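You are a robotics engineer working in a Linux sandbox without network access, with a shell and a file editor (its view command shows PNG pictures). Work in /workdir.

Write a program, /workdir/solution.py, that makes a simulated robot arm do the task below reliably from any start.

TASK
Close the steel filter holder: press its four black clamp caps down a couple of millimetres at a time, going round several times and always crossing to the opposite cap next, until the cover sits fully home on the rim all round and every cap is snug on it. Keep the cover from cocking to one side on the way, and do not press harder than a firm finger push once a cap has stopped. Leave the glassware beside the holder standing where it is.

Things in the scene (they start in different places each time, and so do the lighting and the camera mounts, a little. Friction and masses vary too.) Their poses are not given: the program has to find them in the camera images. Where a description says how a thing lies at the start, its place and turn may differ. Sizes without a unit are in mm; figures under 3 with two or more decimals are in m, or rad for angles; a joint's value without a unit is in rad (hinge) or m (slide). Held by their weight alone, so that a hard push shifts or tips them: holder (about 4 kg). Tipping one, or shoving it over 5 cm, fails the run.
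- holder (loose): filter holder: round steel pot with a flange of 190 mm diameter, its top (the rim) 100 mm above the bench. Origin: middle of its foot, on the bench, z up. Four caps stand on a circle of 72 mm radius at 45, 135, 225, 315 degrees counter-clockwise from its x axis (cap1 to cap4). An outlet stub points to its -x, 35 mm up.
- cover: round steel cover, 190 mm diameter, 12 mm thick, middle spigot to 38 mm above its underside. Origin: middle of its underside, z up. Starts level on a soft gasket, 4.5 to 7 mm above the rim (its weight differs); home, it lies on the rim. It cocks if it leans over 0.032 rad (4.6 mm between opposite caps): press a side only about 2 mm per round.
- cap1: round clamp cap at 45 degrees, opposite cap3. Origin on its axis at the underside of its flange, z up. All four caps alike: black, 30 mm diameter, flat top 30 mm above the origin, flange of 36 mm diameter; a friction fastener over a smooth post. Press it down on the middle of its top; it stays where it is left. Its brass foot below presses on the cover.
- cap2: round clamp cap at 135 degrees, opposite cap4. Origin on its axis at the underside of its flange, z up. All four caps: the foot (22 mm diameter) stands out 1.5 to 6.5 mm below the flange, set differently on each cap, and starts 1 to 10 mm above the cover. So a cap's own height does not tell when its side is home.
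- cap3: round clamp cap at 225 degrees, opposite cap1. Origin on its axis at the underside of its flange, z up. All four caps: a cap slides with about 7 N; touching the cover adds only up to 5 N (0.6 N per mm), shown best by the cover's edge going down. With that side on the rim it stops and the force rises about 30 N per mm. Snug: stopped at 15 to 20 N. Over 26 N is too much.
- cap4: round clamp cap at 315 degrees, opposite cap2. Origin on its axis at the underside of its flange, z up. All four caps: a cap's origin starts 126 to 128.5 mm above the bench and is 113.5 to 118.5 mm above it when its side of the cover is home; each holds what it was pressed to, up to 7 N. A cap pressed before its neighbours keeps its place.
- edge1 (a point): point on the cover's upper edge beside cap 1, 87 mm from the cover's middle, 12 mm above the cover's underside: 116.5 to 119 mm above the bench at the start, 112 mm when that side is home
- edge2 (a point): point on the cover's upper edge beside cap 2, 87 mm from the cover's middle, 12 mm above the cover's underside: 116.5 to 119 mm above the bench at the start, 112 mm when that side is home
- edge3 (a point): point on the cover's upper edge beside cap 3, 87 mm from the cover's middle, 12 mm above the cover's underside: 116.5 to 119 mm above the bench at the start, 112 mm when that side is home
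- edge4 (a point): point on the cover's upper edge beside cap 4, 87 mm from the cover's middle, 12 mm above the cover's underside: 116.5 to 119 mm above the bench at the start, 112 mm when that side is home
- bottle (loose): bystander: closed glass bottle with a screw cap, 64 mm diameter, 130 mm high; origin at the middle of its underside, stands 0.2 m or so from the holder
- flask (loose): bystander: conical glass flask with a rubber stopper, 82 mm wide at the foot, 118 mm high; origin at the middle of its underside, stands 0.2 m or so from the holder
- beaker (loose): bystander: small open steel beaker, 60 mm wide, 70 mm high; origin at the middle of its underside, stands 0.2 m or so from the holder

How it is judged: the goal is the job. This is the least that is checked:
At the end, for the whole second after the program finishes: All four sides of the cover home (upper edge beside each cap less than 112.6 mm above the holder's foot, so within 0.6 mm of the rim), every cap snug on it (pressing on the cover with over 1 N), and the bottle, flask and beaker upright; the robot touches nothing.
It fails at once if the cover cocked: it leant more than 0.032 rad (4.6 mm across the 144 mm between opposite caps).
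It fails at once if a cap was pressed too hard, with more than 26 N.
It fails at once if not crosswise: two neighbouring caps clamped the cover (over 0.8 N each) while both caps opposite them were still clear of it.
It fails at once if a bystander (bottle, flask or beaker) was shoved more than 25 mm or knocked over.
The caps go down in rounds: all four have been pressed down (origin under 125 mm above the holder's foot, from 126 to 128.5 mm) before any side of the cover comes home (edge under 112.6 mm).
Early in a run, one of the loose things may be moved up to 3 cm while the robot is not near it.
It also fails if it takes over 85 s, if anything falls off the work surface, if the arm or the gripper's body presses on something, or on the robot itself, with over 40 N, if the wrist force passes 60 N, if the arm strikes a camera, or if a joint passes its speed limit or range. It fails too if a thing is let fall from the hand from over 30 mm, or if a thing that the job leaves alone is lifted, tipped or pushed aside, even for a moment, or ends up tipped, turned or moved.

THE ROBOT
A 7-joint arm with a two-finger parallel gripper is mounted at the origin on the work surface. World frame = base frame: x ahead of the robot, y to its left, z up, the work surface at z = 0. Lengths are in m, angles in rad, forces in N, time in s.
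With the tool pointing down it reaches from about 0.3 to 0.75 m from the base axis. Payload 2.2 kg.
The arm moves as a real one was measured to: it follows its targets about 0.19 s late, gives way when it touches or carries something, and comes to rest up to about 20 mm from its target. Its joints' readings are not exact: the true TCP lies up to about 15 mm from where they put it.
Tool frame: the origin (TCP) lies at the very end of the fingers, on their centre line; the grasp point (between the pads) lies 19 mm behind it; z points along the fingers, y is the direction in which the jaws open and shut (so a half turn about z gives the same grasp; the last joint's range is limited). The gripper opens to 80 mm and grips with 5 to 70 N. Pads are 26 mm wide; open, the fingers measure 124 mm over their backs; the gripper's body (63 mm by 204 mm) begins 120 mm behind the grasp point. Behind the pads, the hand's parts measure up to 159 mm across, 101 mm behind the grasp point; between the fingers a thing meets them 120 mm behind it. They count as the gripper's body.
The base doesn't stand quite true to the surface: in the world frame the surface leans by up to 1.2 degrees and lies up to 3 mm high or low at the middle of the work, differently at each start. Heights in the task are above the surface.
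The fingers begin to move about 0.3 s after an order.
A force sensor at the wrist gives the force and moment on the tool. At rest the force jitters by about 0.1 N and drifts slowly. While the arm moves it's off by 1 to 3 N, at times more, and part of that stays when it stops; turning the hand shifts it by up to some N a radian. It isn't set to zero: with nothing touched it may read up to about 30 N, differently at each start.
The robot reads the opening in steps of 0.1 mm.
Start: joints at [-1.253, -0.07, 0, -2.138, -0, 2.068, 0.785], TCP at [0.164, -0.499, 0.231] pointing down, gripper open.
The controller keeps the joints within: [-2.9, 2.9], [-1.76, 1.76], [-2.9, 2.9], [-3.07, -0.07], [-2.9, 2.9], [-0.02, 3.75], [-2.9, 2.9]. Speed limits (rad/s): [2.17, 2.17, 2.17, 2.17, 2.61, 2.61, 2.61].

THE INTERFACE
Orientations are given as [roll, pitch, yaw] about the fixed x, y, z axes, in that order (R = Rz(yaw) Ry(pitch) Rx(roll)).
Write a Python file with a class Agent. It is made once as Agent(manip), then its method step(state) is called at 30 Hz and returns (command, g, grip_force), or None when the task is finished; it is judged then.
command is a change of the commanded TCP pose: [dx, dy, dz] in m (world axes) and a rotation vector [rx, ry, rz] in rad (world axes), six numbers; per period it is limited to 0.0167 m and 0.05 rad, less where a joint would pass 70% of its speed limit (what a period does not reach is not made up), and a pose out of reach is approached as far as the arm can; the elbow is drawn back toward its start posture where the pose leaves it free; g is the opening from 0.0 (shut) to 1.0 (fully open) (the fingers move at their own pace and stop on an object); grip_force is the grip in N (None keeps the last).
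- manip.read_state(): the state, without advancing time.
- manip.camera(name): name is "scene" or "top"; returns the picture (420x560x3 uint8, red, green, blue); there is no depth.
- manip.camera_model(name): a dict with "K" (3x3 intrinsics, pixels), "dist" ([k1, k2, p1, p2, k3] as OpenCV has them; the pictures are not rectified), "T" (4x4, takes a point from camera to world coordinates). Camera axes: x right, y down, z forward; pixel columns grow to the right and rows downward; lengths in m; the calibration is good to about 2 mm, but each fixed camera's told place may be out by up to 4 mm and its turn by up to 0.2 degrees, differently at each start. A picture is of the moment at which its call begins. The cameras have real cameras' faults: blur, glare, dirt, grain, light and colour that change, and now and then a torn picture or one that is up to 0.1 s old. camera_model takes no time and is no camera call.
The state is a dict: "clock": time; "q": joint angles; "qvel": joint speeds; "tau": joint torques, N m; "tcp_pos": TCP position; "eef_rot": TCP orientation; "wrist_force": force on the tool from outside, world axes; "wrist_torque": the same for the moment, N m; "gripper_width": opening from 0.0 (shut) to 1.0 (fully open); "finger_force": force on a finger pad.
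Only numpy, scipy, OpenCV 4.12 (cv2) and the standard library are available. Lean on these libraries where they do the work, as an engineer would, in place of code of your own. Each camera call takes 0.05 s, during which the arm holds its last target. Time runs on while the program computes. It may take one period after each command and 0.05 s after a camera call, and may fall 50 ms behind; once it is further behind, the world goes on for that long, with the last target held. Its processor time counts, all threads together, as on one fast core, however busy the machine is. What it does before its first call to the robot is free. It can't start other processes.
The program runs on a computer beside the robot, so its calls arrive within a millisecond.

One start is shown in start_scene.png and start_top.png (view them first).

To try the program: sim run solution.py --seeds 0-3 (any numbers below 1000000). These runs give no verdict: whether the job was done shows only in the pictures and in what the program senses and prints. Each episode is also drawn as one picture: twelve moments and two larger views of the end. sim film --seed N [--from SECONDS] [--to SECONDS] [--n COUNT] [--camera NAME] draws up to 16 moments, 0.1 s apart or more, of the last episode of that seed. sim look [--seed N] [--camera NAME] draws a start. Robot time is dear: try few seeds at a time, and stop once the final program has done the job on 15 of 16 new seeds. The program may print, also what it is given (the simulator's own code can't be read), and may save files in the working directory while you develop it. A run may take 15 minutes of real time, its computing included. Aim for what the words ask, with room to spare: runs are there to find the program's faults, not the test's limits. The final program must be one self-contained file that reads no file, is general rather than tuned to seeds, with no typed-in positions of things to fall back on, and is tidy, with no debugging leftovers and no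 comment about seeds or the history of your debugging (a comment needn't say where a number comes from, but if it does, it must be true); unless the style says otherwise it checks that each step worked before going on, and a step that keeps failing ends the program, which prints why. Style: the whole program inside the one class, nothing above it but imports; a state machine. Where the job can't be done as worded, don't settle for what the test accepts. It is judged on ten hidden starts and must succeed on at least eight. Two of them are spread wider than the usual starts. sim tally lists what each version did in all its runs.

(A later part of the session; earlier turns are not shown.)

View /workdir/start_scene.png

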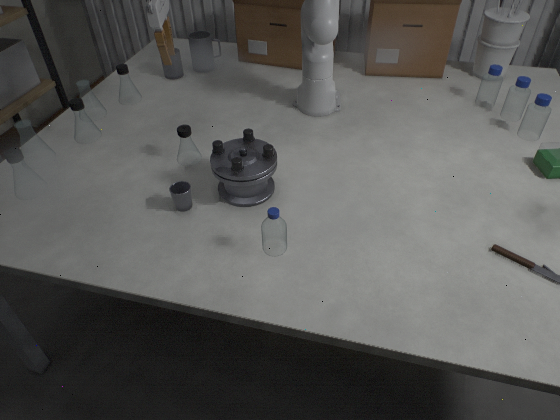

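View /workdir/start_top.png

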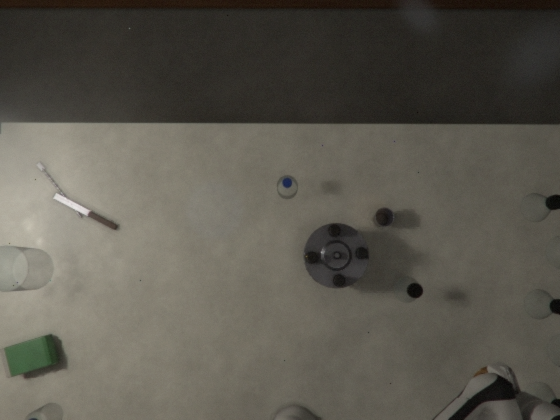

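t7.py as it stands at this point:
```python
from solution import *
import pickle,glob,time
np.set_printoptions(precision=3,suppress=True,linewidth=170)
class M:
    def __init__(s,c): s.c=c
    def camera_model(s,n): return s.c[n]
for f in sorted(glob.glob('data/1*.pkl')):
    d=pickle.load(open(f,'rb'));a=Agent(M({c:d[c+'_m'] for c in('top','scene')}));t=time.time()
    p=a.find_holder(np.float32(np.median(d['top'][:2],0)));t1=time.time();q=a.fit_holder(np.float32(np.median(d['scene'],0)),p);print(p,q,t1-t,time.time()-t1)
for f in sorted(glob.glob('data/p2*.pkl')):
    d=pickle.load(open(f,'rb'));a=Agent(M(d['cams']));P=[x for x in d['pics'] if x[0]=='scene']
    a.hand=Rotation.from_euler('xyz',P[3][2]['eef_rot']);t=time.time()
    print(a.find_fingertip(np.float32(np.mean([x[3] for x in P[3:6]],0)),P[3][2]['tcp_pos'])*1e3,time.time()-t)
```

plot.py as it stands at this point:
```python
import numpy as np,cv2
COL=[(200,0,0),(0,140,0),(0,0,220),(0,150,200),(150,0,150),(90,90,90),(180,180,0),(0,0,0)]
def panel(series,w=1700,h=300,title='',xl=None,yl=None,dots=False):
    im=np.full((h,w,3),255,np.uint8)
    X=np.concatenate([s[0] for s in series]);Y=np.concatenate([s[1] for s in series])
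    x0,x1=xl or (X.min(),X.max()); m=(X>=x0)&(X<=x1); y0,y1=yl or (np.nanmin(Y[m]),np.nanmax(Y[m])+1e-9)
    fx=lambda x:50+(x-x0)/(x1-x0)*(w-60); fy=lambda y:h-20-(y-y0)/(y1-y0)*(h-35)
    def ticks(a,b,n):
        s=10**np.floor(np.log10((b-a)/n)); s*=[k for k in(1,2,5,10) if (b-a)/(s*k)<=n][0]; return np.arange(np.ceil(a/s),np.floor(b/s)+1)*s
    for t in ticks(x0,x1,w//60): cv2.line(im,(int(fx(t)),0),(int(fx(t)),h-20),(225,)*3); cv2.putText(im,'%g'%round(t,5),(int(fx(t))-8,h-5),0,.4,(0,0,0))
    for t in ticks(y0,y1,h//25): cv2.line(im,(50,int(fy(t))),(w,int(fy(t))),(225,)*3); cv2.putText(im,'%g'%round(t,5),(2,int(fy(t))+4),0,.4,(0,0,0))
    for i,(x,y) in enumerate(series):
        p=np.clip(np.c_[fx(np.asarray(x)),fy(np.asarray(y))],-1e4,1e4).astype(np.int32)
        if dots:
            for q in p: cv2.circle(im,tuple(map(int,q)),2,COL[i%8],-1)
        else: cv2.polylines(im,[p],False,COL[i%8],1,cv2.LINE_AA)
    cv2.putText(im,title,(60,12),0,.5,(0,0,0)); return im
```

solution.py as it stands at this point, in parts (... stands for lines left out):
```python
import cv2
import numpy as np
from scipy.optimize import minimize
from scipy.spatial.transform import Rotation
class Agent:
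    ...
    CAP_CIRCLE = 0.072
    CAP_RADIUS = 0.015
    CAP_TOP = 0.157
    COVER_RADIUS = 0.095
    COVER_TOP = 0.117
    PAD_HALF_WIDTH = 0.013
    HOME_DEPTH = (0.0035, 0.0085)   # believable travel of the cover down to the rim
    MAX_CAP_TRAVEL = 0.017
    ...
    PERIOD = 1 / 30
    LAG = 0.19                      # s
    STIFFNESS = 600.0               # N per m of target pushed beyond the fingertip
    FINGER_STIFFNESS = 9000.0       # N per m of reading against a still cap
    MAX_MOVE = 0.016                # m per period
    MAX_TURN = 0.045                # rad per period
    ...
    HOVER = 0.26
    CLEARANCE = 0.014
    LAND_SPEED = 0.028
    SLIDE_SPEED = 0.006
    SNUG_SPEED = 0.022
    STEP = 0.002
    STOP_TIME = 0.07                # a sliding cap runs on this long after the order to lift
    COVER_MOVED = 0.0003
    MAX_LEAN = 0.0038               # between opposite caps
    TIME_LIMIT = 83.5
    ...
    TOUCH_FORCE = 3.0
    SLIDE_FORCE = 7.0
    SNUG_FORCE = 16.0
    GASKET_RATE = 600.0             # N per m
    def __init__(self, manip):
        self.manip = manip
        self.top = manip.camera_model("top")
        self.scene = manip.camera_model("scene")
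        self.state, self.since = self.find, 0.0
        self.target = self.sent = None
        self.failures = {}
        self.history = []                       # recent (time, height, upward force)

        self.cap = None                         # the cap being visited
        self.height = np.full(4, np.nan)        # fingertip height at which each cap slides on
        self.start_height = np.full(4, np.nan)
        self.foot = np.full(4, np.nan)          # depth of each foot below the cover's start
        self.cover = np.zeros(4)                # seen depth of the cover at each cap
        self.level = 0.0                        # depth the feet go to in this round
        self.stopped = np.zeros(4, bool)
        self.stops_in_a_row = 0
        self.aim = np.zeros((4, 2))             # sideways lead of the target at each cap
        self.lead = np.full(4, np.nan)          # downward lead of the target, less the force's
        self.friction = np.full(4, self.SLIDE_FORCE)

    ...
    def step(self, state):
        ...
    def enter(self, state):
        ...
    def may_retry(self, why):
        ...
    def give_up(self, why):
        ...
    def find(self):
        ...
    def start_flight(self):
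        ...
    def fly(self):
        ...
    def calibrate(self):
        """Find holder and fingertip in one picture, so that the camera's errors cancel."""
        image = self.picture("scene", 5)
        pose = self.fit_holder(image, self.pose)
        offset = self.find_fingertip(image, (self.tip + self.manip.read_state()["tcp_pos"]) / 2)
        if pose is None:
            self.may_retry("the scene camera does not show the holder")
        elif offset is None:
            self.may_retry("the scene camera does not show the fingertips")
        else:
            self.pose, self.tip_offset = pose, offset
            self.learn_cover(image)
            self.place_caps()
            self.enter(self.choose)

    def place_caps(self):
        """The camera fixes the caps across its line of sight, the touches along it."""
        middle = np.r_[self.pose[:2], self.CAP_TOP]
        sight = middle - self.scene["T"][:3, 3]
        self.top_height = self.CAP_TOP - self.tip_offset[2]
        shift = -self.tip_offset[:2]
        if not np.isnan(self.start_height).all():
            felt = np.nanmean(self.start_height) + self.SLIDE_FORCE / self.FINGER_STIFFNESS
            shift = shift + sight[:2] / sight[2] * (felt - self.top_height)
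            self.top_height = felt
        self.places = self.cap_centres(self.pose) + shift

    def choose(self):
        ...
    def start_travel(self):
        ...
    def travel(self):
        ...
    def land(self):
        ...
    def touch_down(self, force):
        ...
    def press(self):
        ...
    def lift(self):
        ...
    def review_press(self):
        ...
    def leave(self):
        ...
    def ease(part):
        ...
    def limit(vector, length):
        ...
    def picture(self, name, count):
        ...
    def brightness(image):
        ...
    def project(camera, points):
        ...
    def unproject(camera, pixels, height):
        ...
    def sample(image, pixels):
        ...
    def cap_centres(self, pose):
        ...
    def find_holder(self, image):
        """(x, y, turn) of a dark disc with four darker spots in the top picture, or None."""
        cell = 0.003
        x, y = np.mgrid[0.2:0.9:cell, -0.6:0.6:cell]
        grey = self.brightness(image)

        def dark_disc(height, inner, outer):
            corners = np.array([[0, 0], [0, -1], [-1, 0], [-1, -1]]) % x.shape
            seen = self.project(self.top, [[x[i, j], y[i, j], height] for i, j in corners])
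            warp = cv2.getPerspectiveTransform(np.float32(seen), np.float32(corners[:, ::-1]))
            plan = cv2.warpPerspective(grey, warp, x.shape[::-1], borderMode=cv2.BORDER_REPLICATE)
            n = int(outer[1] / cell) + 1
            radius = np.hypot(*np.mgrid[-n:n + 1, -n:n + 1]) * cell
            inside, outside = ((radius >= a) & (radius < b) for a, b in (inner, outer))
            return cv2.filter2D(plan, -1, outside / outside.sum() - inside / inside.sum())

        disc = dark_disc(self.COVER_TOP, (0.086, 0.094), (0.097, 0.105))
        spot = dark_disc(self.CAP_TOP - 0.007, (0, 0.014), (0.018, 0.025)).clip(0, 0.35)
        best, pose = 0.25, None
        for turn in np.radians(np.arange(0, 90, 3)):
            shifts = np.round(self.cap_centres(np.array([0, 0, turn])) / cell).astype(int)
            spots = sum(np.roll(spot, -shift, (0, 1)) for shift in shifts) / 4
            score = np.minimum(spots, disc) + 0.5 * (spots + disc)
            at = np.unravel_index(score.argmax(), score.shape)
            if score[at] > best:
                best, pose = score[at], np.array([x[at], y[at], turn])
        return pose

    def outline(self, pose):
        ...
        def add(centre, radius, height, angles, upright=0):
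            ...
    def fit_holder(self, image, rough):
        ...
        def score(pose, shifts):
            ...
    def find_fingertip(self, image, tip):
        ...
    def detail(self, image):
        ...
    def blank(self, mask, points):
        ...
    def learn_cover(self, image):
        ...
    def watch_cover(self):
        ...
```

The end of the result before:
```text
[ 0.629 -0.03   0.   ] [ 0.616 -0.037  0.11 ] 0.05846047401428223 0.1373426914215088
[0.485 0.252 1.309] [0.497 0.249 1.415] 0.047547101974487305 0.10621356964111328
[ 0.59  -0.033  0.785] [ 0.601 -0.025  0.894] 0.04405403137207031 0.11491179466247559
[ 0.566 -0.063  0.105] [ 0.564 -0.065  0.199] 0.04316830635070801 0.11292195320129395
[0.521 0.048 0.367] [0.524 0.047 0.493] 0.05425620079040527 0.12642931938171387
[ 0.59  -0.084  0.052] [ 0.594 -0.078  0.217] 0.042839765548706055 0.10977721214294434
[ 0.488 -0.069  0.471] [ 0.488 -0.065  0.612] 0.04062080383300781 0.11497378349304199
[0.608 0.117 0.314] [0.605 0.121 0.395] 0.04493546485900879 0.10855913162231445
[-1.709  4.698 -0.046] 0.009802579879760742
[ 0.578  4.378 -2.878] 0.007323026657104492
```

```bash
cd /workdir; python3 - <<'E'
s=open('solution.py').read()
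s=s.replace("spot = dark_disc(self.CAP_TOP - 0.007, (0, 0.014), (0.018, 0.025)).clip(0, 0.35)","spot = 0.5 * np.tanh(2 * dark_disc(self.CAP_TOP - 0.007, (0, 0.014), (0.018, 0.025)).clip(0))")
open('solution.py','w').write(s)
E
python3 t7.py | head -8
cat > run.sh <<'E'
cat solution.py dbg_tail.py > dbg.py; sim run dbg.py --seeds $1 | tee last.txt | grep -v drawn
E
cat > show.py <<'E'
from plot import *
import pickle,glob,sys
f=sorted(glob.glob('data/r_*.pkl'))[int(sys.argv[1])];d=pickle.load(open(f,'rb'));L=d['log'];print(f,d.get('tip_offset'),d['pose'],d['start_height'])
for r in d['rev']: print(r['txt'])
if len(sys.argv)>2:
  A=lambda k:np.array([l[k] for l in L]); t=A('clock');p=A('tcp_pos')*1e3;c=A('cmd')*1e3;f=A('wrist_force');f=f-f[0];S=np.array(d['seen'])
  xl=(float(sys.argv[2]),float(sys.argv[3]));cap=np.array([l['cap'] or 0 for l in L]);e=p[:,:2]-d['places'][cap]*1e3
  cv2.imwrite('m.png',np.vstack([panel([(t,p[:,2]),(t,c[:,2])],title='z',xl=xl,yl=(120,185),h=600),panel([(t,e[:,i]) for i in range(2)],title='xy err',xl=xl,yl=(-15,15),h=250),panel([(t,f[:,i]) for i in range(3)],title='f',xl=xl,h=400),panel([(S[:,0],S[:,i]*1e3) for i in range(1,5)],title='cover',xl=xl,dots=True)]))
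E
bash run.sh 2; python3 show.py -1 3 23
```

View /workdir/m.png

```text
[ 0.629 -0.033  0.052] [ 0.616 -0.037  0.11 ] 0.049581289291381836 0.11043429374694824
[0.485 0.252 1.414] [0.497 0.249 1.414] 0.040670156478881836 0.10274958610534668
[ 0.59  -0.033  0.89 ] [ 0.601 -0.025  0.892] 0.04034543037414551 0.13190913200378418
[ 0.566 -0.063  0.209] [ 0.564 -0.065  0.197] 0.04256629943847656 0.10213828086853027
[0.521 0.048 0.471] [0.524 0.047 0.492] 0.03940987586975098 0.11051321029663086
[ 0.59  -0.084  0.209] [ 0.594 -0.078  0.218] 0.03852987289428711 0.09694051742553711
[ 0.488 -0.069  0.628] [ 0.488 -0.064  0.612] 0.04277777671813965 0.13100743293762207
[0.608 0.117 0.367] [0.606 0.121 0.396] 0.0469813346862793 0.12201857566833496
seed 2: ran (48.48 s, 0.05 s of it while the program computed)
  peaks (forces smoothed over 0.04 s; joint_speed as a share of its limit): {'wrist_N': 16.97, 'joint_speed': 0.49}
  printed:
    Stopped at 46.7 s: the cover cannot be seen
    /workdir/data/r_1799222392240.pkl
1 run
data/r_1799222392240.pkl [ 0.00013211  0.00751682 -0.004414  ] [ 0.59413259 -0.07811524  0.2157472 ] [0.15967015 0.15947337 0.16027677 0.15965537]
  5.5 cap0 str 2.0 gone 2.76 F  7.0 pk  6.3   foot [nan nan nan nan] cov [-0.1  0.0 -0.1  0.0] d-0.06 miss [-6.3 -0.4] lead 3.8 lk 0.98
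  7.2 cap1 str 2.0 gone 3.05 F  7.0 pk  6.7   foot [nan nan nan nan] cov [0.0 0.1 0.1 0.0] d-0.02 miss [ 4.6 -2.4] lead -0.4 lk 0.98
  9.5 cap2 str 2.0 gone 2.47 F  7.0 pk  6.2   foot [nan nan nan nan] cov [-0.0  0.2  0.1  0.0] d0.05 miss [1.8 3.9] lead 2.4 lk 0.98
 12.1 cap3 str 2.0 gone 2.42 F  7.0 pk  6.7   foot [nan nan nan nan] cov [ 0.1  0.0 -0.0  0.1] d-0.00 miss [ 1.2 -6.6] lead 2.3 lk 0.99
 13.1 cap0 str 2.0 gone 1.11 F  5.8 pk  4.4   foot [nan nan nan nan] cov [-0.0  0.0 -0.1  0.1] d-0.06 miss [1.7 5.5] lead -7.7 lk 0.99
 14.6 cap1 str 2.0 gone 1.58 F  6.6 pk  6.8   foot [nan 0.9 nan nan] cov [-0.1  0.9  0.4  0.4] d0.92 miss [2.9 0.2] lead -1.3 lk 0.96
 15.6 cap2 str 2.0 gone 1.16 F  5.9 pk  5.6   foot [nan 0.9 nan nan] cov [-0.2  0.9  0.3  0.4] d-0.11 miss [-0.2  0.8] lead -11.5 lk 0.96
 16.7 cap3 str 2.0 gone 0.99 F  6.4 pk  4.4   foot [nan 0.9 nan nan] cov [-0.1  0.8  0.2  0.5] d0.07 miss [-0.9 -1.9] lead -10.4 lk 0.97
 17.7 cap0 str 2.0 gone 0.97 F  5.5 pk  5.5   foot [0.3 0.9 nan nan] cov [0.3 1.0 0.6 0.8] d0.41 miss [0.8 1.0] lead -11.9 lk 0.95
 19.8 cap2 str 2.0 gone 2.21 F  6.6 pk  6.8   foot [0.3 0.9 nan nan] cov [0.3 1.1 1.0 0.4] d0.23 miss [ 7.4 -1.2] lead -1.6 lk 0.94
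 20.9 cap3 str 2.0 gone 1.16 F  5.5 pk  5.5   foot [0.3 0.9 nan 0.7] cov [0.4 1.1 0.7 0.7] d0.33 miss [-0.2 -0.6] lead -8.9 lk 0.95
 22.9 cap2 str 2.0 gone 1.04 F  7.5 pk  8.0   foot [0.3 0.9 2.1 0.7] cov [0.9 1.7 2.1 0.4] d1.01 miss [2.7 4.2] lead -1.4 lk 0.93
 23.9 cap0 str 2.5 gone 2.51 F  6.2 pk  6.2   foot [2.8 0.9 2.1 0.7] cov [2.0 1.5 2.3 1.2] d1.15 miss [-1.3 -4.6] lead -19.2 lk 0.87
 26.1 cap1 str 2.1 gone 2.11 F  9.1 pk  9.3   foot [2.8 3.0 2.1 0.7] cov [2.0 3.3 3.2 2.1] d1.76 miss [1.0 1.6] lead -2.8 lk 0.90
 27.8 cap2 str 0.9 gone 1.17 F  8.7 pk  4.9   foot [2.8 3.0 3.3 0.7] cov [2.0 3.6 4.1 1.5] d0.88 miss [-2.8 -3.0] lead -1.4 lk 0.89
 28.9 cap3 str 2.3 gone 1.14 F  5.9 pk  5.0   foot [2.8 3.0 3.3 1.9] cov [2.1 3.2 3.7 1.7] d0.11 miss [0.0 0.1] lead -11.6 lk 0.90
 29.9 cap0 str 2.2 gone 0.70 F  7.1 pk  6.8   foot [3.5 3.0 3.3 1.9] cov [2.7 3.1 3.7 2.1] d0.60 miss [1.0 3.9] lead -13.3 lk 0.81
 32.4 cap1 str 2.0 gone 2.06 F 10.2 pk 10.5   foot [3.5 5.1 3.3 1.9] cov [2.6 4.8 4.4 3.1] d1.68 miss [0.6 0.4] lead -1.9 lk 0.87
 33.5 cap2 str 1.7 gone 1.29 F  9.4 pk  6.4   foot [3.5 5.1 4.6 1.9] cov [2.5 5.0 5.0 2.5] d0.62 miss [-0.1  2.3] lead -9.8 lk 0.84
 34.5 cap3 str 2.5 gone 1.17 F  6.6 pk  4.3   foot [3.5 5.1 4.6 3.1] cov [2.8 4.7 4.7 2.7] d0.24 miss [0.2 0.6] lead -10.8 lk 0.84
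 38.2 cap0 str 2.5 gone 2.44 F 11.3 pk 11.3   foot [5.9 5.1 4.6 3.1] cov [4.5 4.9 5.3 4.2] d1.76 miss [0.1 1.5] lead 2.3 lk 0.58
 41.2 cap1 str 1.9 gone 2.17 F 11.5 pk 13.7   foot [5.9 7.3 4.6 3.1] cov [4.7 6.4 6.2 5.0] d1.53 miss [0.3 0.2] lead -1.5 lk 0.73
 42.2 cap2 str 2.4 gone 1.42 F 10.1 pk  6.3   foot [5.9 7.3 6.0 3.1] cov [4.6 6.8 6.7 4.6] d0.51 miss [0.0 0.7] lead -9.9 lk 0.73
 43.3 cap3 str 2.5 gone 1.13 F  7.3 pk  4.9   foot [5.9 7.3 6.0 4.2] cov [5.0 6.4 6.4 5.0] d0.36 miss [0.1 0.2] lead -11.4 lk 0.74
```

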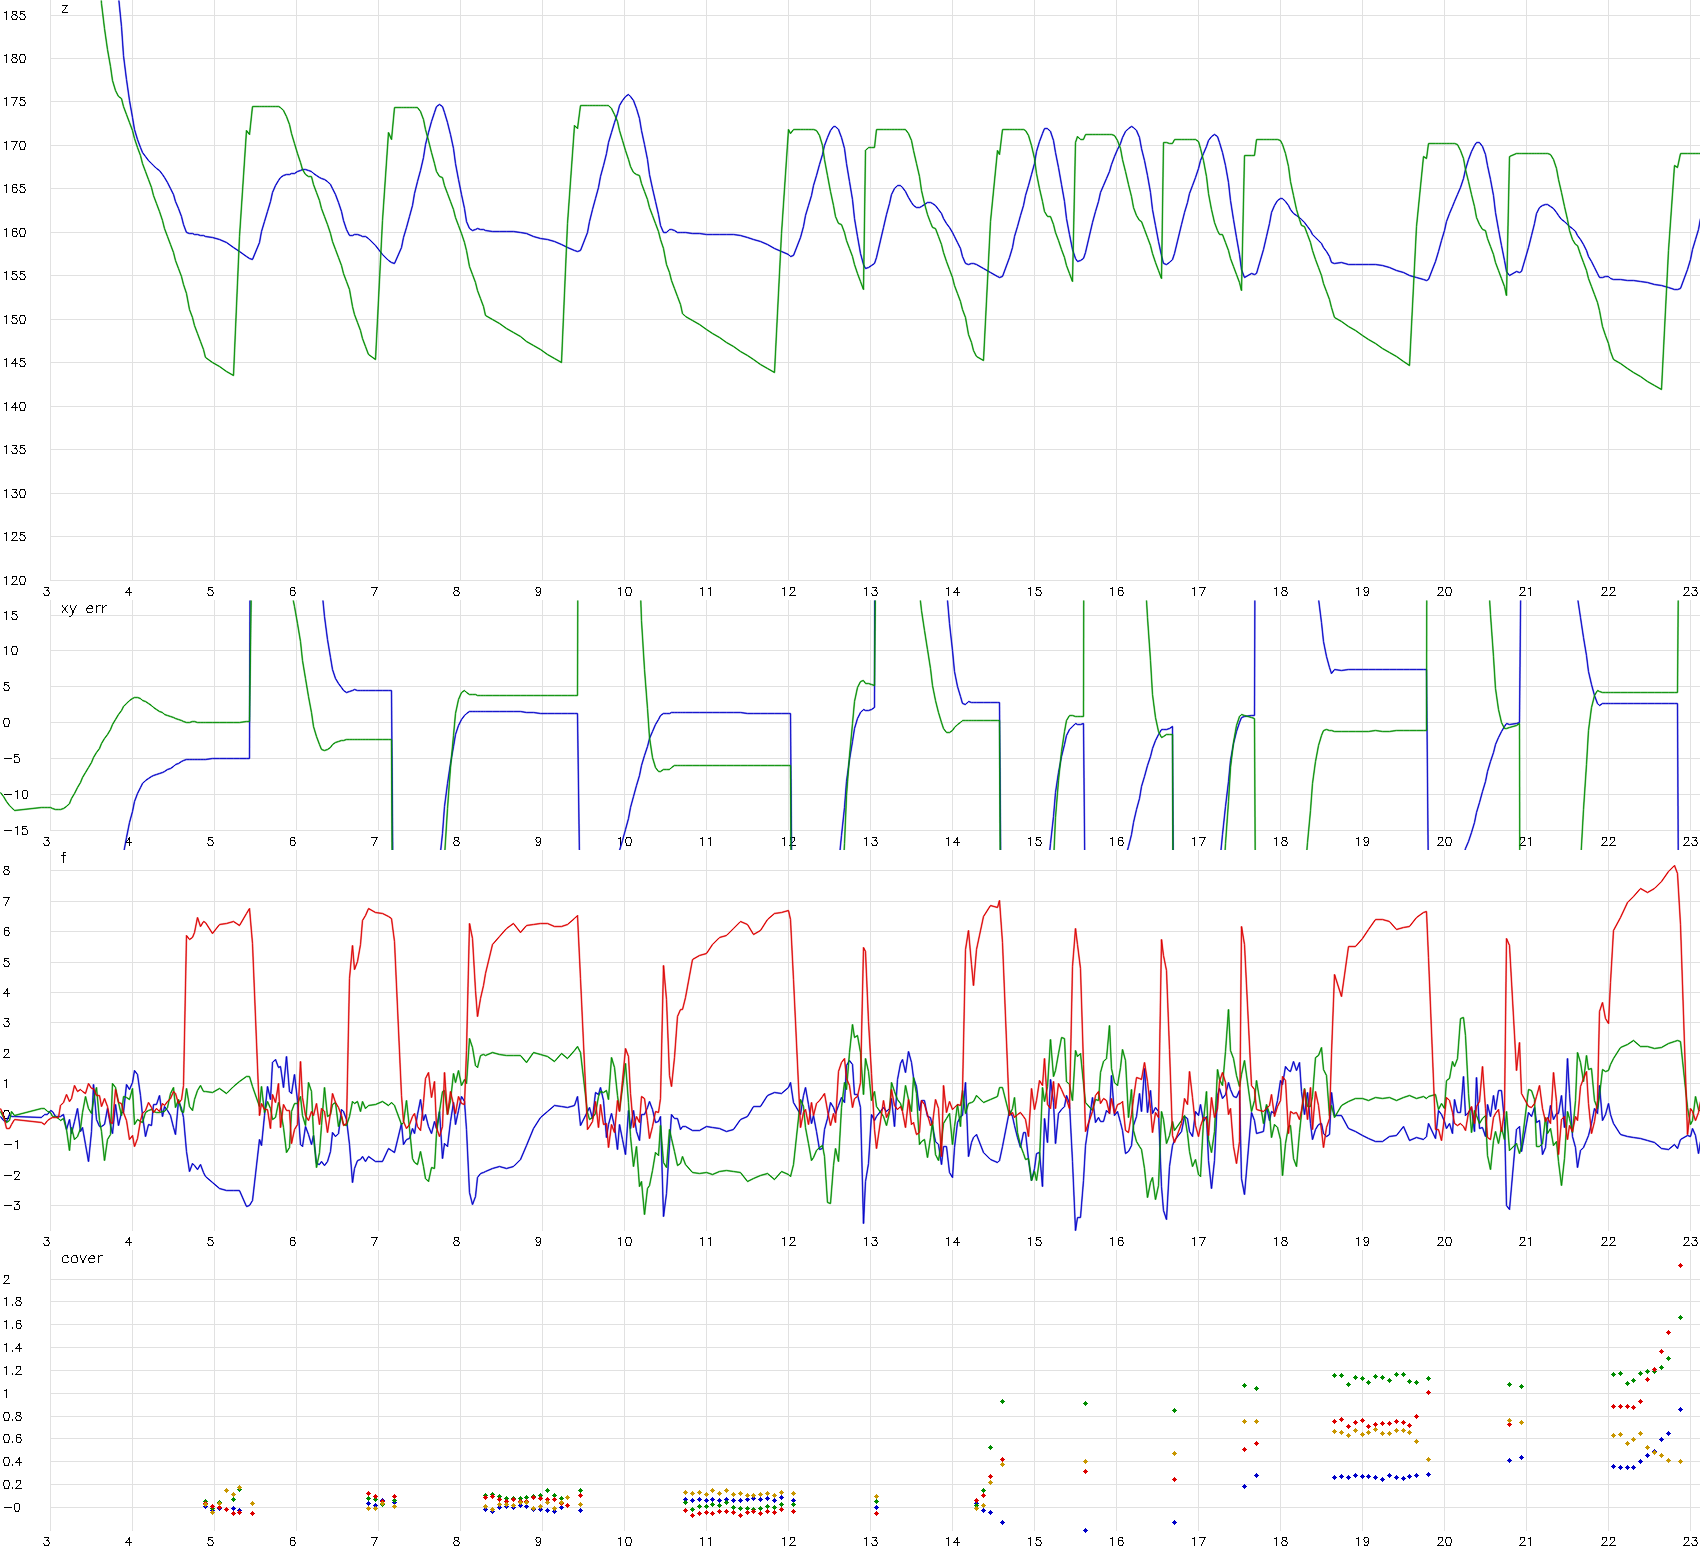

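```bash
cd /workdir; cat > t8.py <<'E'
from solution import *
import pickle,glob,sys
np.set_printoptions(precision=2,suppress=True,linewidth=170,floatmode='fixed')
d=pickle.load(open(sorted(glob.glob('data/r_*.pkl'))[int(sys.argv[1])],'rb'))
P=[p for p in d['pics'] if p[5]!='full'];u,v=d['corner']
ref=np.median([p[3] for p in d['pics'] if p[5]=='full' and p[0]=='scene'][-5:],0)[v:v+100,u:u+130]
o=[ref,ref*(.6+.4*d['mask'][...,None]),P[len(P)*3//4][3],P[-1][3]]
o=[cv2.resize(np.clip(i[15:95,20:110]*(255/ref.max()),0,255).astype(np.uint8),None,fx=10,fy=10,interpolation=cv2.INTER_NEAREST) for i in o]
cv2.imwrite('z.png',np.vstack([np.hstack(o[:2]),np.hstack(o[2:])])[...,::-1])
E
python3 t8.py -1; python3 show.py -1 32 48 >/dev/null
```

View /workdir/z.png

View /workdir/m.png

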